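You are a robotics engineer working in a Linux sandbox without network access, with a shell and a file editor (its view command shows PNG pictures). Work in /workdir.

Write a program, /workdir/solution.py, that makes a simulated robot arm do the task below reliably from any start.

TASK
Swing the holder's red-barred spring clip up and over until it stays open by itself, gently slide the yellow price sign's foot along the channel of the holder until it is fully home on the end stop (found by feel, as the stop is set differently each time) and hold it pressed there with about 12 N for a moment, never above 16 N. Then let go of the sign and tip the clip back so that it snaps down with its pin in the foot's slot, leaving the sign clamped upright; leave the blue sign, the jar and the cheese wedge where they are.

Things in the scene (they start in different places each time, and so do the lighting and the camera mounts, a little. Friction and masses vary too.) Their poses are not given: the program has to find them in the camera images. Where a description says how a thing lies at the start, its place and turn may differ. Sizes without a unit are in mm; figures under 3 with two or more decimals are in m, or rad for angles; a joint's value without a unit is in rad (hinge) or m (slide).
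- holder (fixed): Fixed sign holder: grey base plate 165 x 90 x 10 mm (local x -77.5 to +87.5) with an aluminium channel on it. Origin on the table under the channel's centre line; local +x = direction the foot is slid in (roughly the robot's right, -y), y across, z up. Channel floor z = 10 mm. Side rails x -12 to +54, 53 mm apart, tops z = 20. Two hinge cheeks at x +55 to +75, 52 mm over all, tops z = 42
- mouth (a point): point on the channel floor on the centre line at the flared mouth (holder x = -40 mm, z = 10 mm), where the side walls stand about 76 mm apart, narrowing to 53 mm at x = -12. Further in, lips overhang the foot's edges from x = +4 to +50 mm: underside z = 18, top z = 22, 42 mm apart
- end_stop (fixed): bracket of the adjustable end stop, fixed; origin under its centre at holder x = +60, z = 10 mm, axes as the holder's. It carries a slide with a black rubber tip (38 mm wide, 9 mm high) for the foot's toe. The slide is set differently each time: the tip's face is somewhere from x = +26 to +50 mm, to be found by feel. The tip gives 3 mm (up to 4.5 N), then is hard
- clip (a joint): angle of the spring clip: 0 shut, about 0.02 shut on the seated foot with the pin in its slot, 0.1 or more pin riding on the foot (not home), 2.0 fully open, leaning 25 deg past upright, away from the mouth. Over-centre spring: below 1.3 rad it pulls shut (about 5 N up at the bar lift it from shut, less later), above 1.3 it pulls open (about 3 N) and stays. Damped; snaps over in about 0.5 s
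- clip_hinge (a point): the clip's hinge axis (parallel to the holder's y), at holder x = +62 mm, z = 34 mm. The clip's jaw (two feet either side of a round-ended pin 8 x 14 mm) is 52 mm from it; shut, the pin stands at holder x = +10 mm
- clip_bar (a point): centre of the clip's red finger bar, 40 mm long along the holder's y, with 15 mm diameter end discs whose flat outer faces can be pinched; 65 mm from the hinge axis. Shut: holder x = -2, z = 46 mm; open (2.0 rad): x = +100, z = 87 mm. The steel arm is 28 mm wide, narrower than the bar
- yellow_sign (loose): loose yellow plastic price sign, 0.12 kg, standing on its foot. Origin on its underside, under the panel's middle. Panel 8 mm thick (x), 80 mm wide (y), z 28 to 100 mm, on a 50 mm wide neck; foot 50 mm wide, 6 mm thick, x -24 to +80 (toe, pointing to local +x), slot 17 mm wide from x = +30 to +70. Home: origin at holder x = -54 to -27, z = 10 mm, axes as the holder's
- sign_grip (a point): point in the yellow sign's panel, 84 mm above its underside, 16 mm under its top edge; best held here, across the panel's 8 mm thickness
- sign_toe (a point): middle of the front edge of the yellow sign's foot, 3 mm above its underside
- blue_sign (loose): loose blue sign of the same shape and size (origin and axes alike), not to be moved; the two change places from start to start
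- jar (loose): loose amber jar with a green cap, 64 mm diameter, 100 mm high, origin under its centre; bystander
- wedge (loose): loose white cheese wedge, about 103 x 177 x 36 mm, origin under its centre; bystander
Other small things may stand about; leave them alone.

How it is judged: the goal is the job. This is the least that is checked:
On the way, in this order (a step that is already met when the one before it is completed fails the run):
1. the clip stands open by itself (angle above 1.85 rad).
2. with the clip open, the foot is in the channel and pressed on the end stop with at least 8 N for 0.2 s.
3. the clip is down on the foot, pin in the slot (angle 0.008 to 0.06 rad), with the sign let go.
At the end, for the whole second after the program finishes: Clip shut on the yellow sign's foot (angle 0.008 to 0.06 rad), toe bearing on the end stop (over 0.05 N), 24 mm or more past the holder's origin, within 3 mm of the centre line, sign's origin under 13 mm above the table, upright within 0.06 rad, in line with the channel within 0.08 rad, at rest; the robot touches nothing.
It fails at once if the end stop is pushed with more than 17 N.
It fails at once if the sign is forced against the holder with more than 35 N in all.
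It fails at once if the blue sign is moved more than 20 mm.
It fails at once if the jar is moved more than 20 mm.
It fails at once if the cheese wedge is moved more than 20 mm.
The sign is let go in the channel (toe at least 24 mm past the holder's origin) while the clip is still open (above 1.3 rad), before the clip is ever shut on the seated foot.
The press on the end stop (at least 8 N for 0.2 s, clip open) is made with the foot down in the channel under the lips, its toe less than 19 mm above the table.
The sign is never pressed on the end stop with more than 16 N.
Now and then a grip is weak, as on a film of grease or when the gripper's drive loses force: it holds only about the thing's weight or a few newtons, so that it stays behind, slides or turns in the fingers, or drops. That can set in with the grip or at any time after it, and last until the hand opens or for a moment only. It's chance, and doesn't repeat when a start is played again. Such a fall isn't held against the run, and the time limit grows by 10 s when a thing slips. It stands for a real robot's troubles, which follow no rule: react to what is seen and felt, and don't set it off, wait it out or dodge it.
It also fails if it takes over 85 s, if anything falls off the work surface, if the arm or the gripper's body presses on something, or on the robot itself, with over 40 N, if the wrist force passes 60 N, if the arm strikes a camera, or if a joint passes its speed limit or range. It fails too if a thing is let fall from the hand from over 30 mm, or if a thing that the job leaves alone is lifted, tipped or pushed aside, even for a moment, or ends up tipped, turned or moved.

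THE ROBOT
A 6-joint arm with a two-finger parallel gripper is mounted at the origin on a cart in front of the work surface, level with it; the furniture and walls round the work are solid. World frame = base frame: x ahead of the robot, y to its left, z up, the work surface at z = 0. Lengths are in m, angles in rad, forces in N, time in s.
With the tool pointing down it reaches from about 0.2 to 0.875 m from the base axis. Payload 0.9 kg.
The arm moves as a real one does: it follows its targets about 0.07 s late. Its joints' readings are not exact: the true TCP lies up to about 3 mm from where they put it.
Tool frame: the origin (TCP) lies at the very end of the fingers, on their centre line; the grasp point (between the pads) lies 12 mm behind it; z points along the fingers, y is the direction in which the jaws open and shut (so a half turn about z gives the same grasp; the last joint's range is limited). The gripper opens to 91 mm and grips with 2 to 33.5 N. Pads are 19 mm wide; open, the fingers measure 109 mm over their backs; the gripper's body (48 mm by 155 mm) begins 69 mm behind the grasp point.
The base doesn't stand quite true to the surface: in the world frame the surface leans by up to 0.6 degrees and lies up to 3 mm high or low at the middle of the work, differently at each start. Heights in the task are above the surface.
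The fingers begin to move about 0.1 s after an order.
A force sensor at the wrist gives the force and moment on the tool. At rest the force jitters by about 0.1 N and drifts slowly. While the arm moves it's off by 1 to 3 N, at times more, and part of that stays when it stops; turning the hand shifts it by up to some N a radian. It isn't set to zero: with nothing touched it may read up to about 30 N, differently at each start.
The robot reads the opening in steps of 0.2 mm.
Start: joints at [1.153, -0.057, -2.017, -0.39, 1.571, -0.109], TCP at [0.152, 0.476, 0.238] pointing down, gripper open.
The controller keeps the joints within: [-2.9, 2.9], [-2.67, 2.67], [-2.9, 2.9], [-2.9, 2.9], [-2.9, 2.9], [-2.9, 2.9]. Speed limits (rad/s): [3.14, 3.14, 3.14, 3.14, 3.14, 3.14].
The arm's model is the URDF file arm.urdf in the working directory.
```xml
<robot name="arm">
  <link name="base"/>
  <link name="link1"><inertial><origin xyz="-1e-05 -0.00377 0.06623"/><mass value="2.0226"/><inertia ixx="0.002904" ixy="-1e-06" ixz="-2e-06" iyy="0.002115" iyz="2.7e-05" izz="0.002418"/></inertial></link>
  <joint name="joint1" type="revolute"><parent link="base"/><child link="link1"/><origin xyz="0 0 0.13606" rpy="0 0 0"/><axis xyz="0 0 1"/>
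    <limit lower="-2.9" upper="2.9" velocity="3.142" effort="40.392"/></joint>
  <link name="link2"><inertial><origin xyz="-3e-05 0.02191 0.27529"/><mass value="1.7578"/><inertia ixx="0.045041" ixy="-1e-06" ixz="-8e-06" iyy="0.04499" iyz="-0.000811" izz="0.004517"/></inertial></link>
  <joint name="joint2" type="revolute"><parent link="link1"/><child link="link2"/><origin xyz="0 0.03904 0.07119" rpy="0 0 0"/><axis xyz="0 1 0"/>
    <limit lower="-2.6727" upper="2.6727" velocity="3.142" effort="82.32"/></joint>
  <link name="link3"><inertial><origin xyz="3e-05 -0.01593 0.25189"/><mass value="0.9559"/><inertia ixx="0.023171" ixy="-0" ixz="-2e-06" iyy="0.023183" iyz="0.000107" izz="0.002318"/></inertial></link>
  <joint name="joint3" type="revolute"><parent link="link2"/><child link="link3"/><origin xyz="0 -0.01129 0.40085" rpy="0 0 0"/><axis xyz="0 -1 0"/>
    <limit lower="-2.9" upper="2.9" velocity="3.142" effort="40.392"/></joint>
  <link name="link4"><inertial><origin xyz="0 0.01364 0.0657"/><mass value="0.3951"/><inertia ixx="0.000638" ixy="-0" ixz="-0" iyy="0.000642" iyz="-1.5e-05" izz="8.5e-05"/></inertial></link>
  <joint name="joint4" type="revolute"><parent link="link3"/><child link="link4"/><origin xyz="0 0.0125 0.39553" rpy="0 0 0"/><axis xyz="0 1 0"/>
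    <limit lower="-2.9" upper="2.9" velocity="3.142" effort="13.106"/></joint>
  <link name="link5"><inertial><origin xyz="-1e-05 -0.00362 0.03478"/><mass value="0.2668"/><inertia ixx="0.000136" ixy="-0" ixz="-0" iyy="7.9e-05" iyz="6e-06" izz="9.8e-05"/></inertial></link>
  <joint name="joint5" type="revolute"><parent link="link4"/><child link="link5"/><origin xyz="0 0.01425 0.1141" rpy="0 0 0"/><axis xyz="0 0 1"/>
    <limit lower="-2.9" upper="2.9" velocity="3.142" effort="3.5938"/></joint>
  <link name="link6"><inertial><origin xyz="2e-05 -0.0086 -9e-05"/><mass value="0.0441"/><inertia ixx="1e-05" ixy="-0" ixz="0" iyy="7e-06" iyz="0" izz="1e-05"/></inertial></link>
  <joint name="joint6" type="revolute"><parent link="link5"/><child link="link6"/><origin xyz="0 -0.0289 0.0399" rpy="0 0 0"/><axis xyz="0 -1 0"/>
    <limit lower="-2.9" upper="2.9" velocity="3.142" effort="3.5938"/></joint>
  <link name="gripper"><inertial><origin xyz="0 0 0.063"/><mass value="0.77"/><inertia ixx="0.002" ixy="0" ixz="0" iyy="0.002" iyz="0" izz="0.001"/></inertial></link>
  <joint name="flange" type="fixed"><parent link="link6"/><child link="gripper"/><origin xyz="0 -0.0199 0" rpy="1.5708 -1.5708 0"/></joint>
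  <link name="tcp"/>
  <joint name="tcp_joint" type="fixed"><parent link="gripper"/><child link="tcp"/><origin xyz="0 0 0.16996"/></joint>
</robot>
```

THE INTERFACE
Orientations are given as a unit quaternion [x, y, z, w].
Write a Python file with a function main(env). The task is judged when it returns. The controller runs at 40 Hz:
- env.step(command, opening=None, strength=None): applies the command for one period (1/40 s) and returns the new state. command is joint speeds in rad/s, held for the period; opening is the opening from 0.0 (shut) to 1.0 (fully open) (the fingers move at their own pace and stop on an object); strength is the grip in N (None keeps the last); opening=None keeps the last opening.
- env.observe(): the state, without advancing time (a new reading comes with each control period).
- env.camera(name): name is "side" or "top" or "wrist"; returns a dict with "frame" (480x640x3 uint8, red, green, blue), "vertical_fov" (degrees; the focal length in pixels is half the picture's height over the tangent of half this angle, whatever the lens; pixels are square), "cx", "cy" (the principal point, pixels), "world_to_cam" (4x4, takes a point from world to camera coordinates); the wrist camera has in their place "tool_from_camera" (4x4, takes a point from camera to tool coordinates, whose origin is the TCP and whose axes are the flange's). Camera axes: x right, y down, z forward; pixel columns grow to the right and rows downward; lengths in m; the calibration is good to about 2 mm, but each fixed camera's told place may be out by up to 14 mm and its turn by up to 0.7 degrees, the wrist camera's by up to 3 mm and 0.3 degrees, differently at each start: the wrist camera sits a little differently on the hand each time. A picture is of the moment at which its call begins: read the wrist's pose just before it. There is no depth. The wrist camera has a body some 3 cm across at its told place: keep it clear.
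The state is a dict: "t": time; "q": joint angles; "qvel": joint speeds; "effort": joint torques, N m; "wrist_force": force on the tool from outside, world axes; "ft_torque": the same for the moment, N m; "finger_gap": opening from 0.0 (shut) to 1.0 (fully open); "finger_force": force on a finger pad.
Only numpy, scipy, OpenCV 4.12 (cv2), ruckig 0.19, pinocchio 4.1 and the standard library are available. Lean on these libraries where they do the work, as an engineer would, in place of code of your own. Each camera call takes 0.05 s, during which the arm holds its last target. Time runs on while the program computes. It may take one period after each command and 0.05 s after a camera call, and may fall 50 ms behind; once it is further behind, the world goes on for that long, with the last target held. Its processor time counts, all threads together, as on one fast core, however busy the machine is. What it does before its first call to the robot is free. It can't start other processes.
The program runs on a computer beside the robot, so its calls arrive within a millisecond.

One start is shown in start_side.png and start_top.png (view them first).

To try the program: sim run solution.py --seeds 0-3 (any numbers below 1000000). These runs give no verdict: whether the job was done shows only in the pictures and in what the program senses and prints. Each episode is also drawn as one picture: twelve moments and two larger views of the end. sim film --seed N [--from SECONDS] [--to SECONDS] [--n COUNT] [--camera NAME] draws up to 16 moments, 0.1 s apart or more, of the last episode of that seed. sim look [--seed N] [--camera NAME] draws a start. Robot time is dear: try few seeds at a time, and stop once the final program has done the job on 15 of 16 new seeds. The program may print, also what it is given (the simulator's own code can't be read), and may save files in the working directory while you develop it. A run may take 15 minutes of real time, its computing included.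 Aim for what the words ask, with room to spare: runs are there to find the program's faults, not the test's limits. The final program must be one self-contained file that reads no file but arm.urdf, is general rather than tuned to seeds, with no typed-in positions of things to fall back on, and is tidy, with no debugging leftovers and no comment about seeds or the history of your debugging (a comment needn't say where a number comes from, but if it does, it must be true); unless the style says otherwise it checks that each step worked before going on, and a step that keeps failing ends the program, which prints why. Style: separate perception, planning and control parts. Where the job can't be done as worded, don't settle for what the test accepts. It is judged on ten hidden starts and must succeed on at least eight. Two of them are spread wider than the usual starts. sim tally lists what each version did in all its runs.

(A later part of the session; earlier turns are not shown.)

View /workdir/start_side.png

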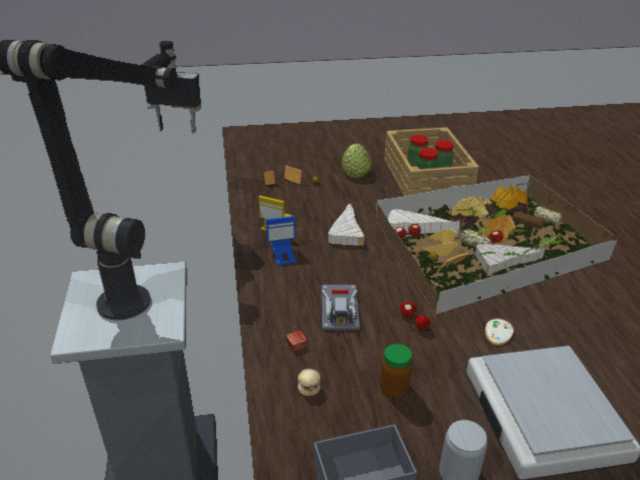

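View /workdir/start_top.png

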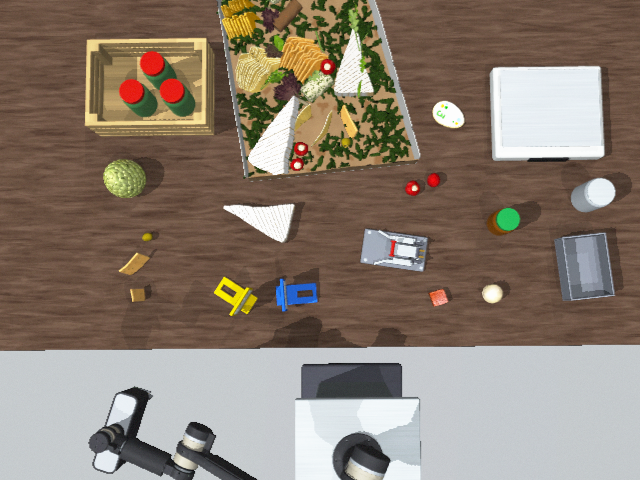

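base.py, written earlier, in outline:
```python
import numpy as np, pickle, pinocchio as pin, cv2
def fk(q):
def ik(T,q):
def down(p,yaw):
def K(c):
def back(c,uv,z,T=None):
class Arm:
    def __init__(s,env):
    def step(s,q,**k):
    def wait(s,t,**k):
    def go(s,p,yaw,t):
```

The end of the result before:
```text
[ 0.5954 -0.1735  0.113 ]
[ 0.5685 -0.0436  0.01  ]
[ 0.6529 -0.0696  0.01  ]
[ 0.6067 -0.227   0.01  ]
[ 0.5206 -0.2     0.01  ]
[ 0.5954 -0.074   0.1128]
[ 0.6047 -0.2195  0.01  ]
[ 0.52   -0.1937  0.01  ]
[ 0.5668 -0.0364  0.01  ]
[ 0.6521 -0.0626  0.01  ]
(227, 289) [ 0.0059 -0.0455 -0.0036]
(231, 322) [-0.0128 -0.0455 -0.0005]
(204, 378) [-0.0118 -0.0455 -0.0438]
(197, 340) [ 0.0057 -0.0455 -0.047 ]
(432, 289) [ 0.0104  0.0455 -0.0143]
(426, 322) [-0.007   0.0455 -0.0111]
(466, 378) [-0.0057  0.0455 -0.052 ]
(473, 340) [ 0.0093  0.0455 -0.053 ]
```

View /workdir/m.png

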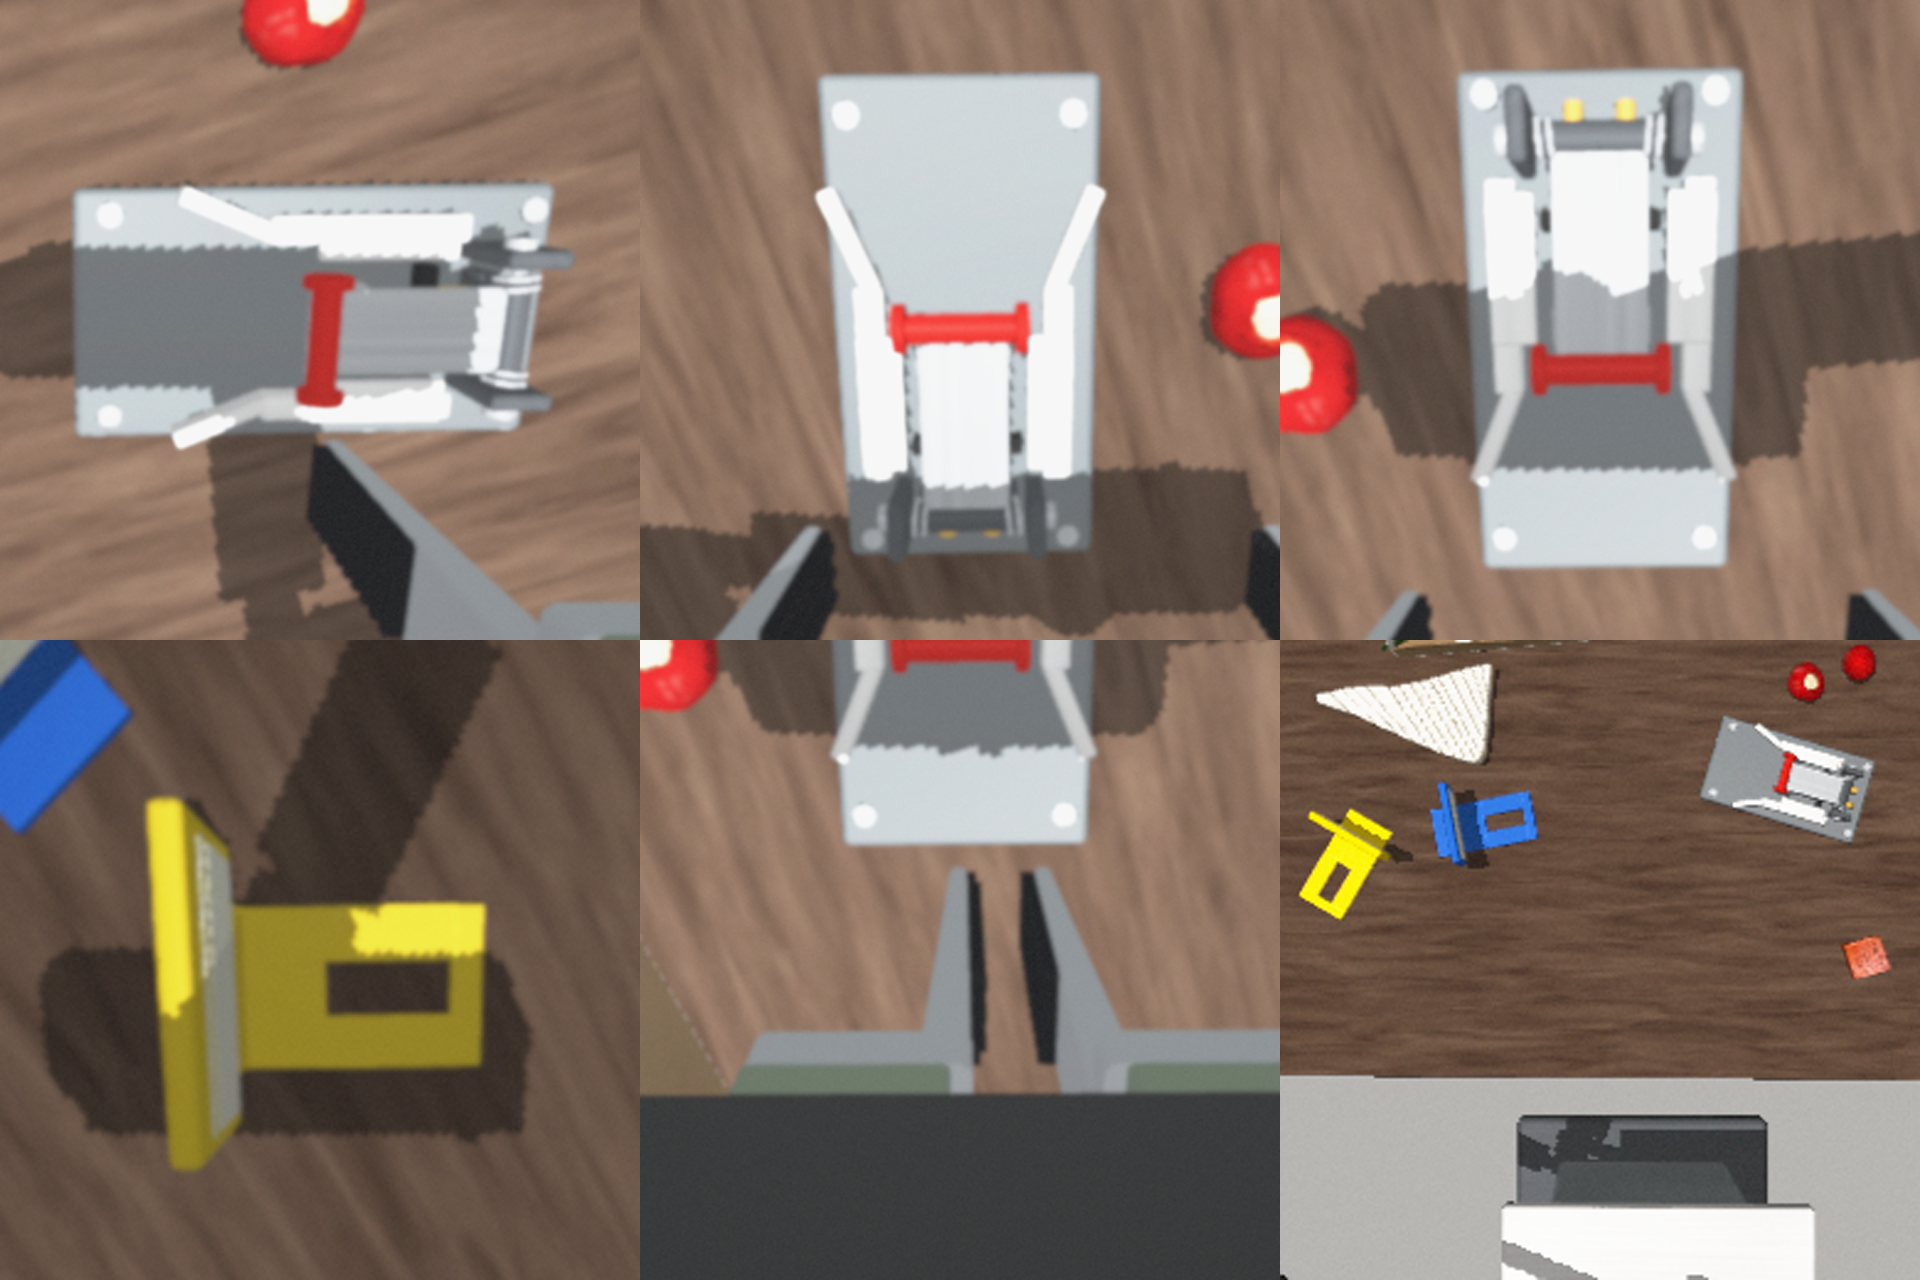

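```bash
cd /workdir; mkdir -p tops; for s in $(seq 0 47); do p=$(sim look --seed $s --camera top | sed 's/picture: //'); cp $p tops/$s.png; done; python3 -c "
import cv2,numpy as np
I=[cv2.imread(f'tops/{i}.png')[140:360,100:560] for i in range(6,42)]
cv2.imwrite('m.png',np.vstack([np.hstack(I[k:k+4]) for k in range(0,36,4)]))
"
```

View /workdir/m.png

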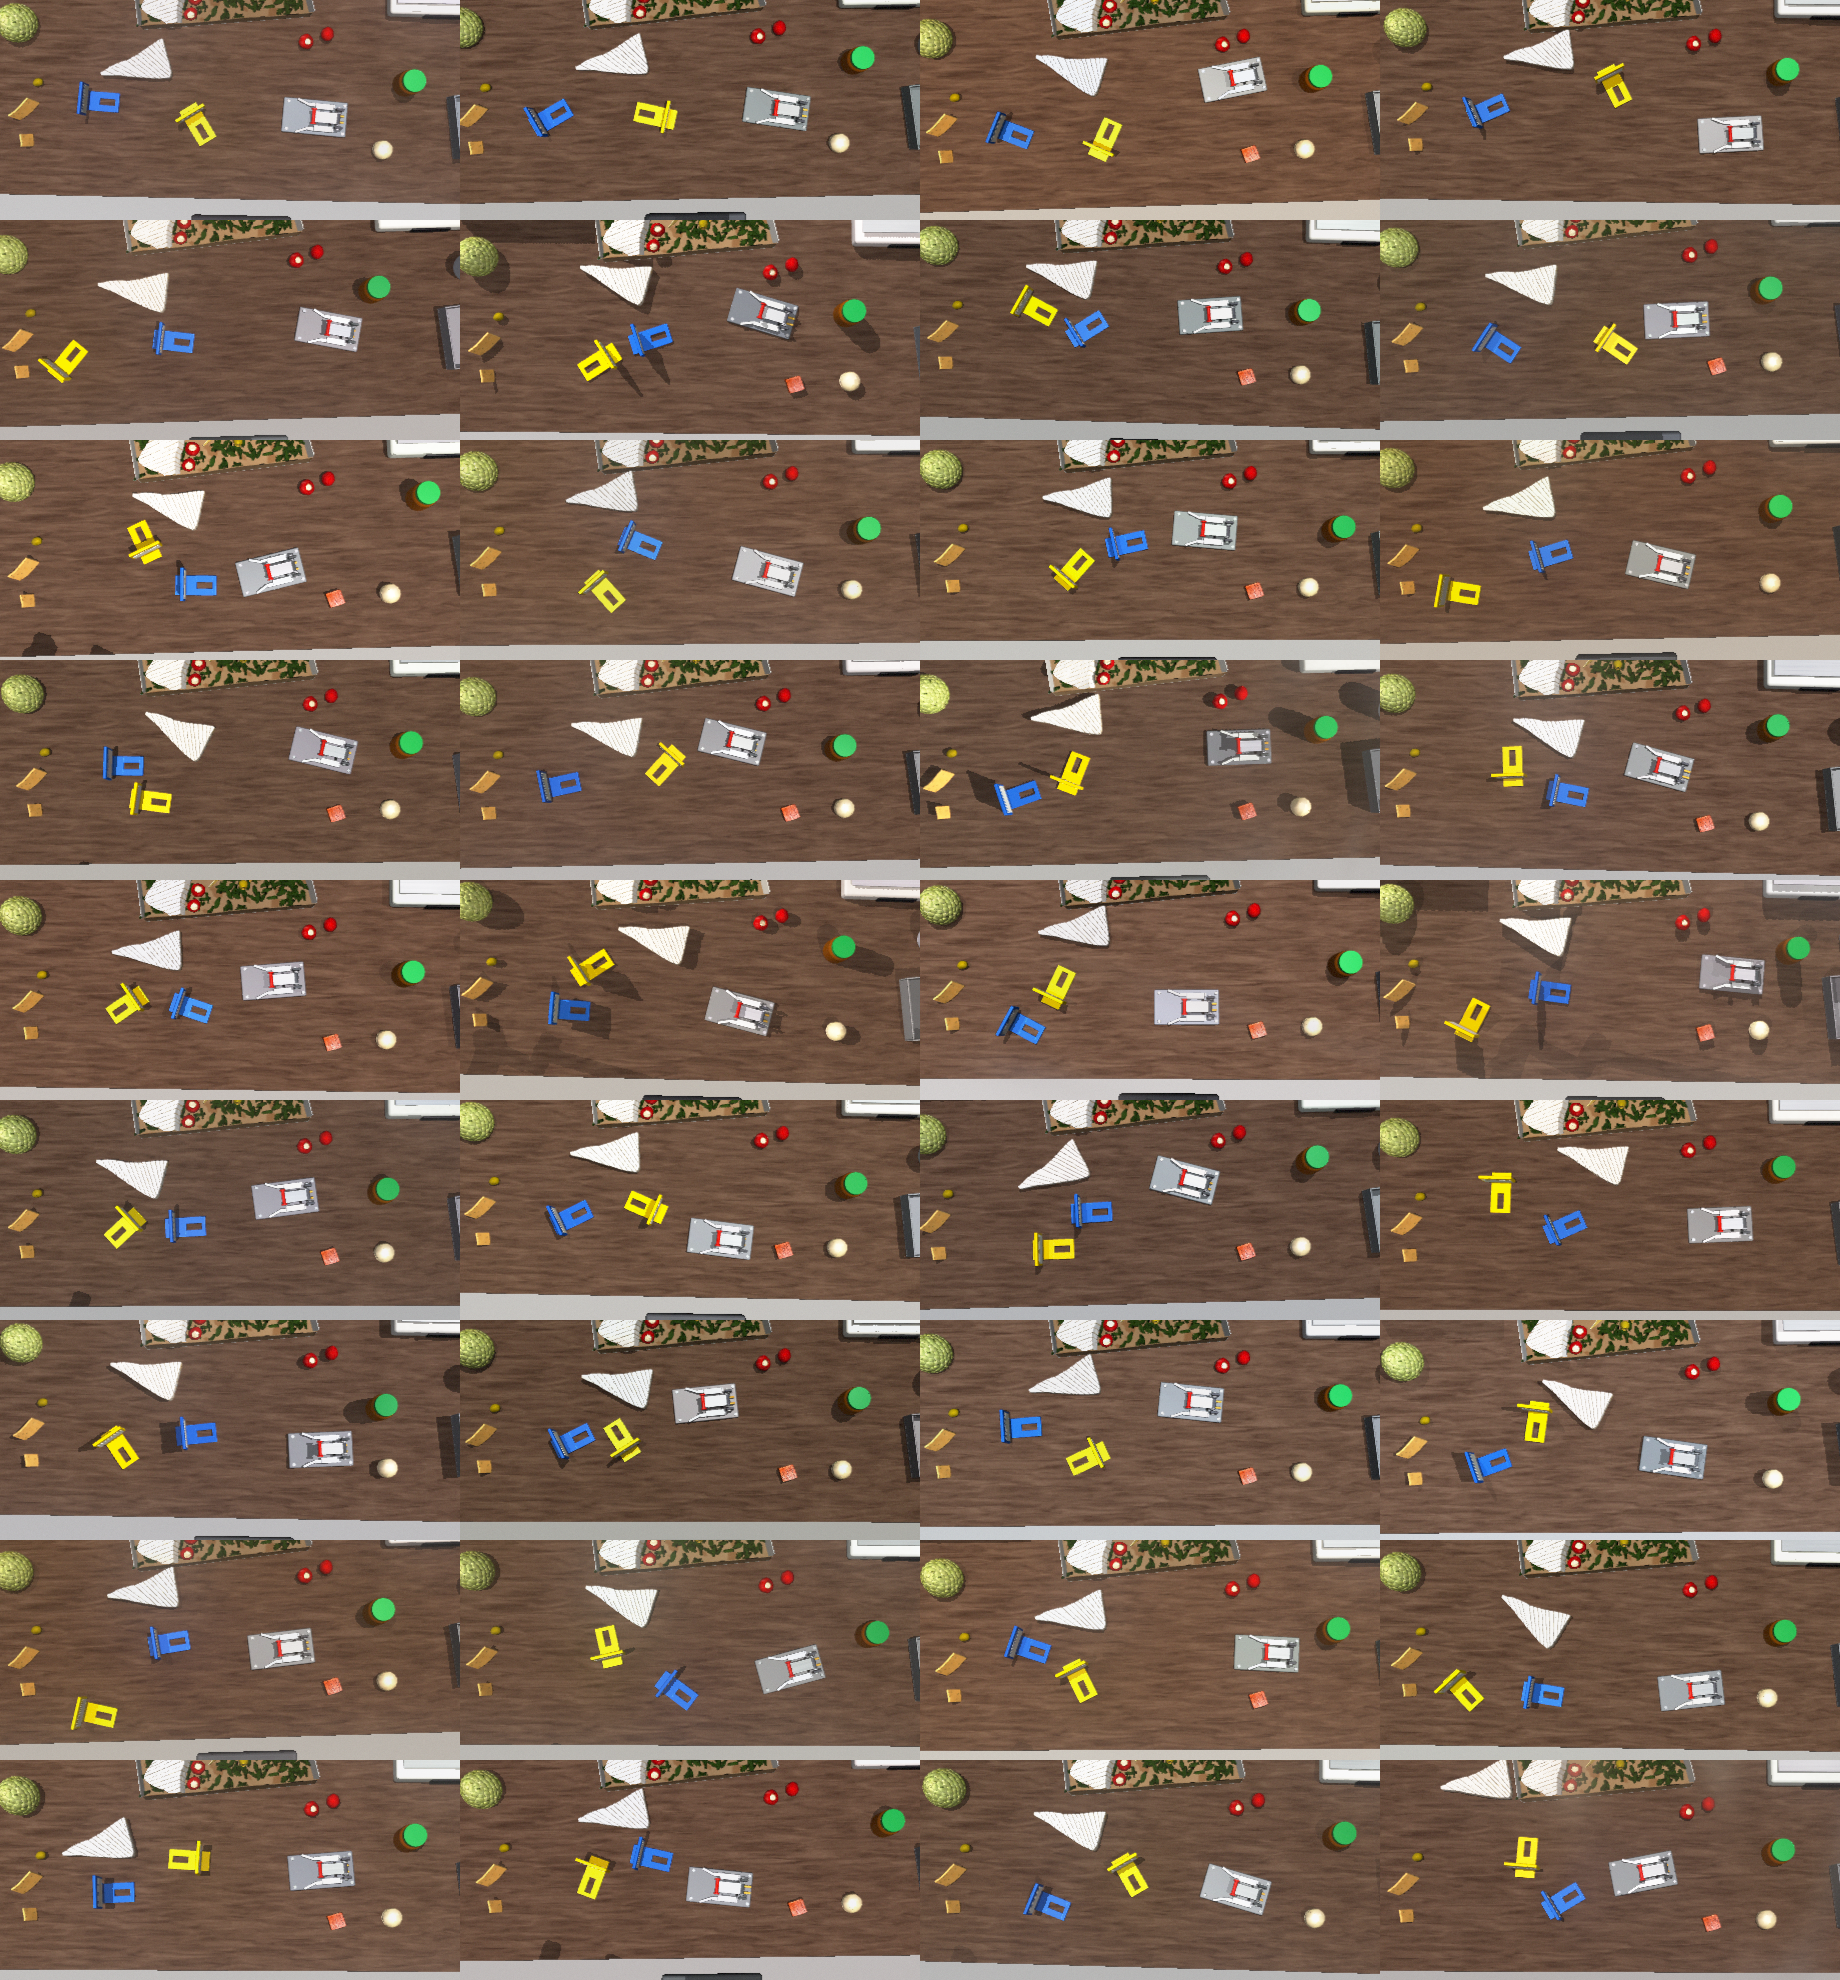

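```bash
cd /workdir; cat > p1.py <<'E'
"""Clamp the yellow price sign in the spring-clip holder.

Parts: geometry of the things, perception, planning, control, and the job itself.
Units are m, rad, N and s.
"""
import itertools
from dataclasses import dataclass

import cv2
import numpy as np
import pinocchio as pin
import ruckig
from scipy import ndimage, optimize, sparse
from scipy.sparse.csgraph import dijkstra


class Failed(Exception):
    """A step did not work."""


class Slipped(Failed):
    """The thing held has moved in the fingers."""


# ----------------------------------------------------------------------------
# Geometry
# ----------------------------------------------------------------------------

def boxes_mm(*rows):
    """Boxes given as (x0, x1, y0, y1, z0, z1) in mm, as an array [box, axis, low/high]."""
    return np.array(rows, float).reshape(-1, 3, 2) / 1000


PLATE = boxes_mm((-77.5, 87.5, -45, 45, 0, 10))
HOLDER_TALL_PARTS = boxes_mm((25, 110, -45, 45, 0, 100))
SIGN = boxes_mm((-24, 30, -25, 25, 0, 6), (30, 70, -25, -8.5, 0, 6), (30, 70, 8.5, 25, 0, 6),
                (70, 80, -25, 25, 0, 6), (-4, 4, -25, 25, 6, 28), (-4, 4, -40, 40, 28, 100))
SIGN_FOOTPRINT = boxes_mm((-24, 80, -25, 25, 0, 0), (-4, 4, -40, 40, 0, 0))
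TOE = 0.080                    # sign x of the toe
PANEL_THICKNESS = 0.008
FLOOR = 0.010                  # holder z of the channel floor
STOP_RANGE = (0.026, 0.050)    # holder x between which the stop's tip may stand
STOP_TRAVEL = 0.003
HINGE = np.array([0.062, 0.0, 0.034])
BAR_FROM_HINGE = np.array([-0.064, 0.0, 0.012])
BAR_LENGTH = 0.040
CLIP_OPEN = 2.0
FULL_OPENING = 0.091
PAD_CENTRE = 0.012             # grasp point, behind the TCP


def pose(x=0.0, y=0.0, z=0.0, yaw=0.0, pitch=0.0, roll=0.0):
    return pin.SE3(pin.rpy.rpyToMatrix(roll, pitch, yaw), np.array([x, y, z], float)).homogeneous


def apply(transform, points):
    return np.asarray(points) @ transform[:3, :3].T + transform[:3, 3]


def yaw_of(transform):
    return np.arctan2(transform[1, 0], transform[0, 0])


def wrap(angle):
    return (angle + np.pi) % (2 * np.pi) - np.pi


def corners(box):
    return np.array(list(itertools.product(*box)))


def bar_centre(angle):
    """Centre of the clip's bar in the holder's frame."""
    return HINGE + apply(pose(pitch=angle), BAR_FROM_HINGE)


# ----------------------------------------------------------------------------
# Perception
# ----------------------------------------------------------------------------

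class View:
    """One picture, with its camera's intrinsics and pose, and its colour masks."""

    def __init__(self, shot, world_from_camera):
        self.rgb = shot["frame"]
        self.focal = self.rgb.shape[0] / 2 / np.tan(np.radians(shot["vertical_fov"]) / 2)
        self.centre = np.array([shot["cx"], shot["cy"]])
        self.pose = world_from_camera
        self.hsv = cv2.cvtColor(self.rgb, cv2.COLOR_RGB2HSV)

    def pixels(self, camera_points):
        return self.focal * camera_points[..., :2] / camera_points[..., 2:] + self.centre

    def project(self, world_points):
        return self.pixels(apply(np.linalg.inv(self.pose), world_points))

    def rays(self, pixels):
        xy = (np.asarray(pixels, float) - self.centre) / self.focal
        return np.concatenate([xy, np.ones_like(xy[..., :1])], -1)

    def on_plane(self, pixel, z):
        ray, eye = self.pose[:3, :3] @ self.rays(pixel), self.pose[:3, 3]
        return eye + ray * (z - eye[2]) / ray[2]

    def silhouette(self, boxes, world_from_thing):
        mask = np.zeros(self.rgb.shape[:2], np.uint8)
        for box in boxes:
            points = self.project(apply(world_from_thing, corners(box)))
            hull = cv2.convexHull(np.round(points * 16).astype(np.int32))
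            cv2.fillConvexPoly(mask, hull, 1, shift=4)
        return mask

    def yellow(self):
        return cv2.inRange(self.hsv, (22, 115, 60), (35, 255, 255)) // 255

    def blue(self):
        return cv2.inRange(self.hsv, (95, 100, 30), (125, 255, 255)) // 255

    def red(self):
        return (cv2.inRange(self.hsv, (0, 135, 70), (6, 255, 255))
                | cv2.inRange(self.hsv, (172, 135, 70), (180, 255, 255))) // 255

    def chroma(self):
        """Red less blue and green less both, as shares of brightness: shadows hardly alter them."""
        r, g, b = cv2.split(self.rgb.astype(np.float32) + 1)
        return (r - b) / (r + b), (2 * g - r - b) / (2 * g + r + b)

    def table_colour(self):
        """Median chroma and brightness of the wooden surface."""
        wood = cv2.inRange(self.hsv, (2, 35, 30), (18, 150, 220))[::4, ::4] > 0
        if wood.mean() < 0.05:
            raise Failed("the work surface is not in sight")
        return [np.median(a[::4, ::4][wood]) for a in (*self.chroma(), self.hsv[..., 2])]

    def grey(self):
        return (np.abs(self.chroma()[0] + 0.04) < 0.04 + 0.5 * self.table_colour()[0]).astype(np.uint8)

    def not_table(self):
        warmth, green = (cv2.blur(a, (2, 2)) for a in self.chroma())
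        table_warmth, table_green, table_value = self.table_colour()
        odd = ((warmth < 0.35 * table_warmth) | (warmth > table_warmth + 0.14)
               | (np.abs(green - table_green) > 0.06) | (self.hsv[..., 2] > 1.6 * table_value))
        return cv2.morphologyEx(odd.astype(np.uint8), cv2.MORPH_OPEN, np.ones((2, 2), np.uint8))


def sample(image, pixels):
    pixels = pixels.astype(np.float32)
    return cv2.remap(image, pixels[..., 0], pixels[..., 1], cv2.INTER_LINEAR,
                     borderMode=cv2.BORDER_REPLICATE)


def blobs(view, mask, height, areas):
    """Centres (world) of the mask's patches whose area, seen at that height, is in the range."""
    _, _, stats, centres = cv2.connectedComponentsWithStats(mask)
    for stat, centre in zip(stats[1:], centres[1:]):
        point = view.on_plane(centre, height)
        metres_per_pixel = np.linalg.norm(point - view.pose[:3, 3]) / view.focal
        if areas[0] < stat[cv2.CC_STAT_AREA] * metres_per_pixel ** 2 < areas[1]:
            yield point


def outline(view, boxes, camera_from_thing, spacing=0.003):
    """Points of the model on its silhouette, with their outward normals in the picture."""
    points, along = [], []
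    for box in boxes:
        for a, b in itertools.combinations(corners(box), 2):
            if np.count_nonzero(a - b) == 1:
                count = max(1, int(np.linalg.norm(b - a) / spacing))
                points.append(a + np.outer((np.arange(count) + 0.5) / count, b - a))
                along.append(np.tile((b - a) * 1e-3, (count, 1)))
    points, along = np.vstack(points), np.vstack(along)
    pixels = view.pixels(apply(camera_from_thing, points))
    tangents = view.pixels(apply(camera_from_thing, points + along)) - pixels
    normals = tangents[:, ::-1] * [1, -1] / (np.linalg.norm(tangents, axis=1, keepdims=True) + 1e-12)
    thing_from_camera = np.linalg.inv(camera_from_thing)

    def covered(at):
        rays = view.rays(at) @ thing_from_camera[:3, :3].T
        hits = (boxes - thing_from_camera[:3, 3, None])[None] / (rays[:, None, :, None] + 1e-12)
        return (hits.min(3).max(2) < hits.max(3).min(2)).any(1)

    ahead, behind = covered(pixels + 0.2 * normals), covered(pixels - 0.2 * normals)
    normals[ahead] *= -1
    in_picture = ((pixels > 4) & (pixels < np.array(view.rgb.shape[1::-1]) - 5)).all(1)
    keep = (ahead != behind) & in_picture
    return points[keep], pixels[keep], normals[keep]


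def nearest_edges(view, mask, pixels, normals, reach):
    """Distance along each normal to where the mask ends, sharpened on the colour gradient."""
    steps = np.arange(-reach, reach + 0.25, 0.5)
    inside = sample(mask.astype(np.float32), pixels[:, None] + steps[:, None] * normals[:, None]) > 0.5
    ends = inside[:, :-1] & ~inside[:, 1:]
    middles = steps[:-1] + 0.25
    rough = middles[np.where(ends, np.abs(middles), np.inf).argmin(1)]
    near = rough[:, None] + np.arange(-2.5, 2.75, 0.5)
    colours = sample(view.rgb.astype(np.float32), pixels[:, None] + near[..., None] * normals[:, None])
    weights = (np.diff(colours, axis=1) ** 2).sum(2) + 1e-6
    return ((near[:, :-1] + 0.25) * weights).sum(1) / weights.sum(1), ends.any(1)


def fit_outline(views, masks, boxes, place, guess, spread, reaches):
    """Fit a model's silhouette to the masks' edges.

    place(parameters) gives the model's pose in each view's camera frame; guess and spread are
    the prior. Returns the parameters and the share of the outline that lies on an edge.
    """
    guess, spread = np.array(guess, float), np.array(spread, float)
    scaled, share = np.zeros(len(guess)), 0.0
    for reach in reaches:
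        matches, total = [], 0
        for view, mask, placed in zip(views, masks, place(guess + scaled * spread)):
            points, pixels, normals = outline(view, boxes, placed)
            if len(points) < 20:
                return guess, 0.0
            distance, found = nearest_edges(view, mask, pixels, normals, reach)
            edges = pixels + distance[:, None] * normals
            matches.append((points[found], edges[found], normals[found]))
            total += len(points)

        def misfit(trial):
            gaps = [((view.pixels(apply(placed, points)) - edges) * normals).sum(1)
                    for view, placed, (points, edges, normals)
                    in zip(views, place(guess + trial * spread), matches)]
            return np.concatenate(gaps + [trial])

        result = optimize.least_squares(misfit, scaled, loss="cauchy", f_scale=reach / 4, max_nfev=15)
        scaled = result.x
        share = np.count_nonzero(np.abs(result.fun[:-len(guess)]) < 1.2) / total
    return guess + scaled * spread, share


def fit_standing(view, mask, boxes, guess, reaches, height_spread=0.005):
    """Pose of an upright thing near the guess, and the share of its outline that fits."""
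    camera_from_world = np.linalg.inv(view.pose)
    found, share = fit_outline([view], [mask], boxes, lambda p: [camera_from_world @ pose(*p)],
                               [*guess[:3, 3], yaw_of(guess)], [0.03, 0.03, height_spread, 0.3], reaches)
    return pose(*found), share


def find_holder(top):
    """The holder in the top view: a grey plate round a small red bar."""
    grey = top.grey().astype(np.float32)
    xs, ys = np.meshgrid(np.arange(-0.0925, 0.103, 0.005), np.arange(-0.06, 0.061, 0.005))
    grid = np.stack([xs, ys, np.full_like(xs, FLOOR)], -1)
    on_plate = (xs > PLATE[0, 0, 0]) & (xs < PLATE[0, 0, 1]) & (np.abs(ys) < PLATE[0, 1, 1])
    bar = bar_centre(0.0)
    best, best_score = None, 0.5
    for point in blobs(top, top.red(), bar[2], (1e-4, 1e-3)):
        # The holder's x axis points roughly to the robot's right.
        for yaw in -np.pi / 2 + np.radians(np.arange(-75, 76, 5)):
            trial = pose(*point[:2], 0, yaw) @ pose(-bar[0])
            seen = sample(grey, top.project(apply(trial, grid)))
            score = seen[on_plate].mean() - seen[~on_plate].mean()
            if score > best_score:
                best, best_score = trial, score
    if best is None:
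        raise Failed("the holder is not in the top view")
    return fit_standing(top, top.grey(), PLATE, best, (4, 2), 1e-4)[0]


def find_sign(view, surface=0.0):
    """The standing yellow sign, by the overlap of its silhouette with the yellow patches."""
    yellow = view.yellow()
    joined = cv2.morphologyEx(yellow, cv2.MORPH_CLOSE, np.ones((9, 9), np.uint8))
    best, best_score = None, 0.5
    for point in blobs(view, joined, surface + 0.02, (0.002, 0.02)):
        pixel = view.project(point)
        radius = int(0.1 * view.focal / np.linalg.norm(point - view.pose[:3, 3]))
        u, v = np.round(pixel).astype(int)
        window = np.s_[max(v - radius, 0):v + radius, max(u - radius, 0):u + radius]
        seen = yellow[window]
        for yaw in np.radians(np.arange(0, 360, 10)):
            trial = pose(*point[:2], surface, yaw) @ pose(-0.02)
            drawn = view.silhouette(SIGN, trial)[window]
            if drawn.any():
                shift = np.subtract(centroid(seen), centroid(drawn))
                trial[:3, 3] += view.on_plane(pixel + shift, point[2]) - point
                drawn = view.silhouette(SIGN, trial)[window]
                score = cv2.countNonZero(drawn & seen) / cv2.countNonZero(drawn | seen)
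                if score > best_score:
                    best, best_score = trial, score
    if best is None:
        raise Failed("no standing yellow sign is in sight")
    return best


def centroid(mask):
    moments = cv2.moments(mask, True)
    return np.array([moments["m10"], moments["m01"]]) / moments["m00"]


def survey_holder(views, hands, guess):
    """Holder pose and the wrist camera's sideways offset, from views at different hand turns."""
    def place(p):
        shift = pose(p[4], p[5])
        return [np.linalg.inv(hand @ shift @ np.linalg.inv(hand) @ view.pose) @ pose(*p[:4])
                for view, hand in zip(views, hands)]

    found, share = fit_outline(views, [view.grey() for view in views], PLATE, place,
                               [*guess[:3, 3], yaw_of(guess), 0, 0],
                               [0.02, 0.02, 0.005, 0.1, 0.004, 0.004], (16, 8, 3, 2))
    if share < 0.5:
        raise Failed("the holder's plate does not fit the wrist views")
    return pose(*found[:4]), pose(found[4], found[5])


def clip_angle(view, holder):
    """The clip's angle, from where the red bar is seen on its arc."""
    angles = np.arange(-0.1, CLIP_OPEN + 0.15, 0.005)
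    arc = view.project(apply(holder, [bar_centre(angle) for angle in angles]))
    _, _, stats, centres = cv2.connectedComponentsWithStats(view.red())
    centres = centres[1:][stats[1:, cv2.CC_STAT_AREA] > 150]
    gaps = np.linalg.norm(centres[:, None] - arc, axis=2)
    if gaps.size == 0 or gaps.min() > 12:
        raise Failed("the clip's bar is not in sight")
    return angles[gaps.min(0).argmin()]
E
cat > t1.py <<'E'
from base import *
import time,p1 as S
shots,L=pickle.load(open('d/p1.pkl','rb'))
def view(c):
    return S.View(c,np.linalg.inv(c['world_to_cam']) if 'world_to_cam' in c else fk(c['q'])@c['tool_from_camera'])
def draw(v,boxes,T,im=None):
    im=v.rgb[...,::-1].copy() if im is None else im
    _,px,_=S.outline(v,boxes,np.linalg.inv(v.pose)@T)
    for p in px: cv2.circle(im,tuple(np.round(p).astype(int)),0,(255,0,255))
    return im
def pp(T): return np.r_[T[:3,3],S.yaw_of(T)]
if __name__=='__main__':
    V=[view(c) for c in shots]
    t=time.time();H=S.find_holder(V[0]);print(pp(H),time.time()-t)
    t=time.time();Y=S.find_sign(V[0]);print(pp(Y),time.time()-t)
    print(pp(S.fit_standing(V[0],V[0].yellow(),S.SIGN,Y,(4,2),1e-4)[0]))
    for i in (4,5,6,7):
        T,sh=S.fit_standing(V[i],V[i].grey(),S.PLATE,H,(40,16,6,2)); print(i,pp(T),sh,S.clip_angle(V[i],T))
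    for ids in ((4,6),(4,7),(5,6),(5,7),(6,7),(4,5,6,7)):
        t=time.time();T2,m_=S.survey_holder([V[i] for i in ids],[fk(shots[i]['q']) for i in ids],T);print(ids,pp(T2),m_[:2,3],time.time()-t)
    for i in (2,3):
        t=time.time();Y=S.find_sign(V[i]);Y2,sh=S.fit_standing(V[i],V[i].yellow(),S.SIGN,Y,(12,5,2));print(pp(Y),pp(Y2),sh,time.time()-t)
    out=[]
    for s in range(48):
        c=dict(shots[0],frame=cv2.imread(f'tops/{s}.png')[...,::-1].copy()); v=view(c)
        im=c['frame'][...,::-1].copy(); nt=v.not_table()>0; im[~nt]//=4
        try:
            H=S.find_holder(v);Y=S.find_sign(v);Y,sh=S.fit_standing(v,v.yellow(),S.SIGN,Y,(4,2),1e-4); im=draw(v,S.PLATE,H,im); im=draw(v,S.SIGN,Y,im)
            print(s,np.array(v.table_colour()),round(sh,2),pp(H),pp(Y))
        except S.Failed as e: print(s,e)
        out.append(im[140:360,100:560])
    cv2.imwrite('m.png',np.vstack([np.hstack(out[k:k+4]) for k in range(8,40,4)]))
E
python3 t1.py
```

View /workdir/m.png

```text
[ 0.5959 -0.1275 -0.     -1.8711] 0.10913801193237305
[0.5307 0.3141 0.     2.618 ] 0.13183259963989258
[0.5315 0.3147 0.     2.6222]
4 [ 0.5845 -0.1272 -0.0009 -1.8602] 0.9647058823529412 0.035000000000000114
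5 [ 0.5841 -0.1275 -0.0012 -1.8586] 0.9230769230769231 0.03000000000000011
6 [ 0.5882 -0.1298 -0.0001 -1.8594] 0.9285714285714286 0.025000000000000105
7 [ 0.5878 -0.1236 -0.0005 -1.8604] 0.9761904761904762 0.04000000000000012
(4, 6) [ 0.5881 -0.126  -0.0005 -1.8598] [ 0.0035 -0.0012] 0.08377671241760254
(4, 7) [ 0.5875 -0.1266 -0.0007 -1.8603] [ 0.0029 -0.0006] 0.07213544845581055
(5, 6) [ 0.5874 -0.1266 -0.0006 -1.8592] [ 0.0027 -0.0017] 0.11280035972595215
(5, 7) [ 0.5879 -0.1273 -0.0007 -1.8595] [ 0.0035 -0.0012] 0.10492229461669922
(6, 7) [ 0.588  -0.1267 -0.0004 -1.8599] [ 0.0029 -0.0011] 0.11362147331237793
(4, 5, 6, 7) [ 0.5878 -0.127  -0.0007 -1.8598] [ 0.0033 -0.0011] 0.25690293312072754
[0.5161 0.3085 0.     2.618 ] [0.518  0.3092 0.0122 2.6235] 0.8461538461538461 0.14975714683532715
[0.5193 0.3133 0.     2.618 ] [0.5213 0.3128 0.0061 2.6298] 0.7894736842105263 0.17026090621948242
0 [  0.25    -0.0288 103.    ] 0.97 [ 0.5959 -0.1275 -0.     -1.8711] [0.5315 0.3147 0.     2.6222]
1 [  0.2778  -0.0281 113.    ] 0.89 [ 0.5529 -0.1454 -0.     -1.2892] [ 0.4904  0.3039  0.     -0.8703]
2 [  0.2647  -0.0299 112.    ] 0.84 [ 0.4415 -0.2137 -0.     -1.3124] [ 0.6037  0.3425 -0.      3.0504]
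3 [ 0.2436 -0.0353 99.    ] 0.79 [ 0.6185 -0.1977 -0.     -1.5102] [ 0.4603  0.2796 -0.     -0.7103]
4 [  0.2632  -0.03   112.    ] 0.88 [ 0.5032  0.0171 -0.     -1.7988] [ 0.4959  0.3508 -0.     -0.942 ]
5 [  0.2809  -0.0356 116.    ] 0.83 [ 0.6085 -0.229  -0.     -1.828 ] [ 0.3973  0.2469 -0.     -0.33  ]
6 [  0.2414  -0.0345 110.    ] 0.84 [ 0.5166 -0.1492 -0.     -1.6722] [ 0.5224  0.1608 -0.     -2.5938]
7 [  0.2593  -0.0314 104.    ] 0.91 [ 0.5371 -0.1534 -0.     -1.7197] [0.5139 0.1247 0.     1.3547]
8 [  0.3012  -0.0354 114.    ] 0.88 [ 0.6107 -0.1454 -0.     -1.3585] [ 0.4339  0.1898 -0.     -0.4186]
9 [  0.2686  -0.0307 104.    ] 0.86 [ 0.4708 -0.2404 -0.     -1.5294] [ 0.622   0.064  -0.     -2.6812]
10 [  0.2571  -0.0345 104.    ] 0.89 [ 0.5372 -0.1861 -0.     -1.7574] [ 0.4336  0.4955 -0.     -0.6629]
11 [  0.2522  -0.0332 107.    ] 0.82 [ 0.5776 -0.1178 -0.     -1.8701] [0.4688 0.2705 0.     2.1451]
12 [ 0.2561 -0.0303 98.    ] 0.86 [ 0.573  -0.0879 -0.     -1.5069] [ 0.6033  0.3804 -0.     -2.0712]
13 [  0.2364  -0.0241 100.    ] 0.95 [ 0.5591 -0.1023 -0.     -1.5263] [ 0.5111  0.073   0.     -2.1629]
14 [  0.2601  -0.0349 114.    ] 0.86 [ 0.4758 -0.0357 -0.     -1.3331] [ 0.5307  0.2709 -0.      0.4379]
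15 [  0.2593  -0.0295 111.    ] 0.81 [ 0.481  -0.1298 -0.     -1.8402] [ 0.4503  0.2996 -0.     -2.4104]
16 [  0.2614  -0.0279 110.    ] 0.85 [ 0.5857 -0.0737 -0.     -1.6628] [ 0.4639  0.2759 -0.     -0.7124]
17 [  0.2828  -0.0314 107.    ] 0.86 [ 0.4984 -0.0607 -0.     -1.8066] [ 0.432   0.4765 -0.     -1.7297]
18 [  0.2588  -0.0299 103.    ] 0.89 [ 0.5865 -0.1729 -0.     -1.8183] [ 0.4593  0.2949 -0.     -1.7071]
19 [  0.2529  -0.0324 106.    ] 0.85 [ 0.6093 -0.0422 -0.     -1.818 ] [ 0.5672  0.1072 -0.      2.3877]
20 [  0.2366  -0.0264 107.    ] 0.95 [ 0.5916 -0.1617 -0.     -1.5375] [ 0.5003  0.2694 -0.     -0.3676]
21 [  0.2429  -0.0317 109.    ] 0.82 [ 0.5437 -0.0597 -0.     -1.8481] [ 0.517   0.3128 -0.      0.0239]
22 [  0.2738  -0.039  111.    ] 0.84 [ 0.5586 -0.0439 -0.     -1.4965] [ 0.5136  0.3041 -0.      2.1943]
23 [  0.2717  -0.0323 107.    ] 0.87 [ 0.4816 -0.0592 -0.     -1.8334] [ 0.5777  0.3383 -0.     -0.982 ]
24 [  0.2579  -0.0358 117.    ] 0.93 [ 0.4912 -0.0252 -0.     -1.5727] [ 0.5162  0.3102  0.     -0.4255]
25 [  0.2406  -0.0308 114.    ] 0.87 [ 0.5732 -0.2466 -0.     -1.658 ] [ 0.434   0.4279 -0.     -0.4543]
26 [  0.2329  -0.0303 101.    ] 0.87 [ 0.5641 -0.0739 -0.     -1.4463] [ 0.5089  0.3121 -0.      2.3352]
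27 [  0.2601  -0.0284 109.    ] 0.84 [ 0.4622 -0.0108 -0.     -1.7011] [ 0.5309  0.1502 -0.      1.1609]
28 [ 0.2381 -0.0332 99.    ] 0.88 [ 0.6129 -0.0211 -0.     -1.8272] [ 0.4337  0.338  -0.     -1.5398]
29 [  0.2704  -0.0327 103.    ] 0.88 [ 0.4966 -0.214  -0.     -1.5327] [ 0.6078  0.3427 -0.      3.1033]
30 [  0.2381  -0.0327 105.    ] 0.85 [ 0.4847 -0.1638 -0.     -1.5368] [ 0.5137  0.3616 -0.     -2.5459]
31 [ 0.2632 -0.0263 97.    ] 0.85 [ 0.6039  0.0275 -0.     -1.4717] [ 0.4857  0.2225 -0.      0.5636]
32 [  0.2347  -0.0296 112.    ] 0.95 [ 0.6068 -0.0378 -0.     -1.6763] [ 0.4742  0.1966 -0.      2.0141]
33 [  0.2299  -0.0307 116.    ] 0.8 [ 0.4644 -0.093  -0.     -1.7171] [ 0.584   0.2471 -0.      2.9976]
34 [  0.2683  -0.0303 107.    ] 0.85 [ 0.5371 -0.0631 -0.     -1.4565] [ 0.3787  0.4337 -0.     -1.7957]
35 [  0.2485  -0.0255 106.    ] 0.86 [ 0.4833 -0.1884 -0.     -1.311 ] [ 0.5163  0.2662 -0.      0.218 ]
36 [  0.269   -0.0296 116.    ] 0.77 [ 0.5255 -0.231  -0.     -1.6259] [ 0.4817  0.2553 -0.     -2.6811]
37 [  0.2644  -0.0277 107.    ] 0.89 [ 0.429  -0.1395 -0.     -1.4675] [ 0.4539  0.4568 -0.     -2.4206]
38 [  0.2459  -0.0309 112.    ] 0.87 [ 0.5316 -0.1645 -0.     -1.4976] [ 0.5586  0.1405 -0.      1.5079]
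39 [  0.2614  -0.0361 106.    ] 0.93 [ 0.4918 -0.0079 -0.     -1.6758] [ 0.5423  0.3025 -0.      2.7851]
40 [  0.2429  -0.028  105.    ] 0.85 [ 0.4862 -0.1502 -0.     -1.8648] [ 0.5463  0.1295  0.     -2.612 ]
41 [  0.2426  -0.0323 105.    ] 0.8 [ 0.5257 -0.0169 -0.     -1.3834] [ 0.5398  0.2812 -0.     -0.1025]
42 [  0.2299  -0.0289 108.    ] 0.8 [ 0.5105 -0.102  -0.     -1.483 ] [ 0.5721  0.3253 -0.     -2.4463]
43 [  0.2955  -0.036  112.    ] 0.92 [ 0.5822 -0.2332 -0.     -1.3481] [ 0.514   0.2738 -0.     -2.2083]
44 [  0.2671  -0.0357 111.    ] 0.91 [ 0.4974 -0.1811 -0.     -1.2832] [ 0.4436  0.1144 -0.      0.3612]
45 [ 0.2564 -0.0279 99.    ] 0.83 [ 0.5824 -0.08   -0.     -1.3809] [ 0.5452  0.1416 -0.     -0.2401]
46 [  0.2707  -0.0324 113.    ] 0.85 [ 0.4844 -0.2103 -0.     -1.488 ] [ 0.4959  0.4717  0.     -0.469 ]
47 [  0.2453  -0.0337 104.    ] 0.9 [ 0.5727 -0.123  -0.     -1.6704] [ 0.4209  0.278   0.     -1.111 ]
```

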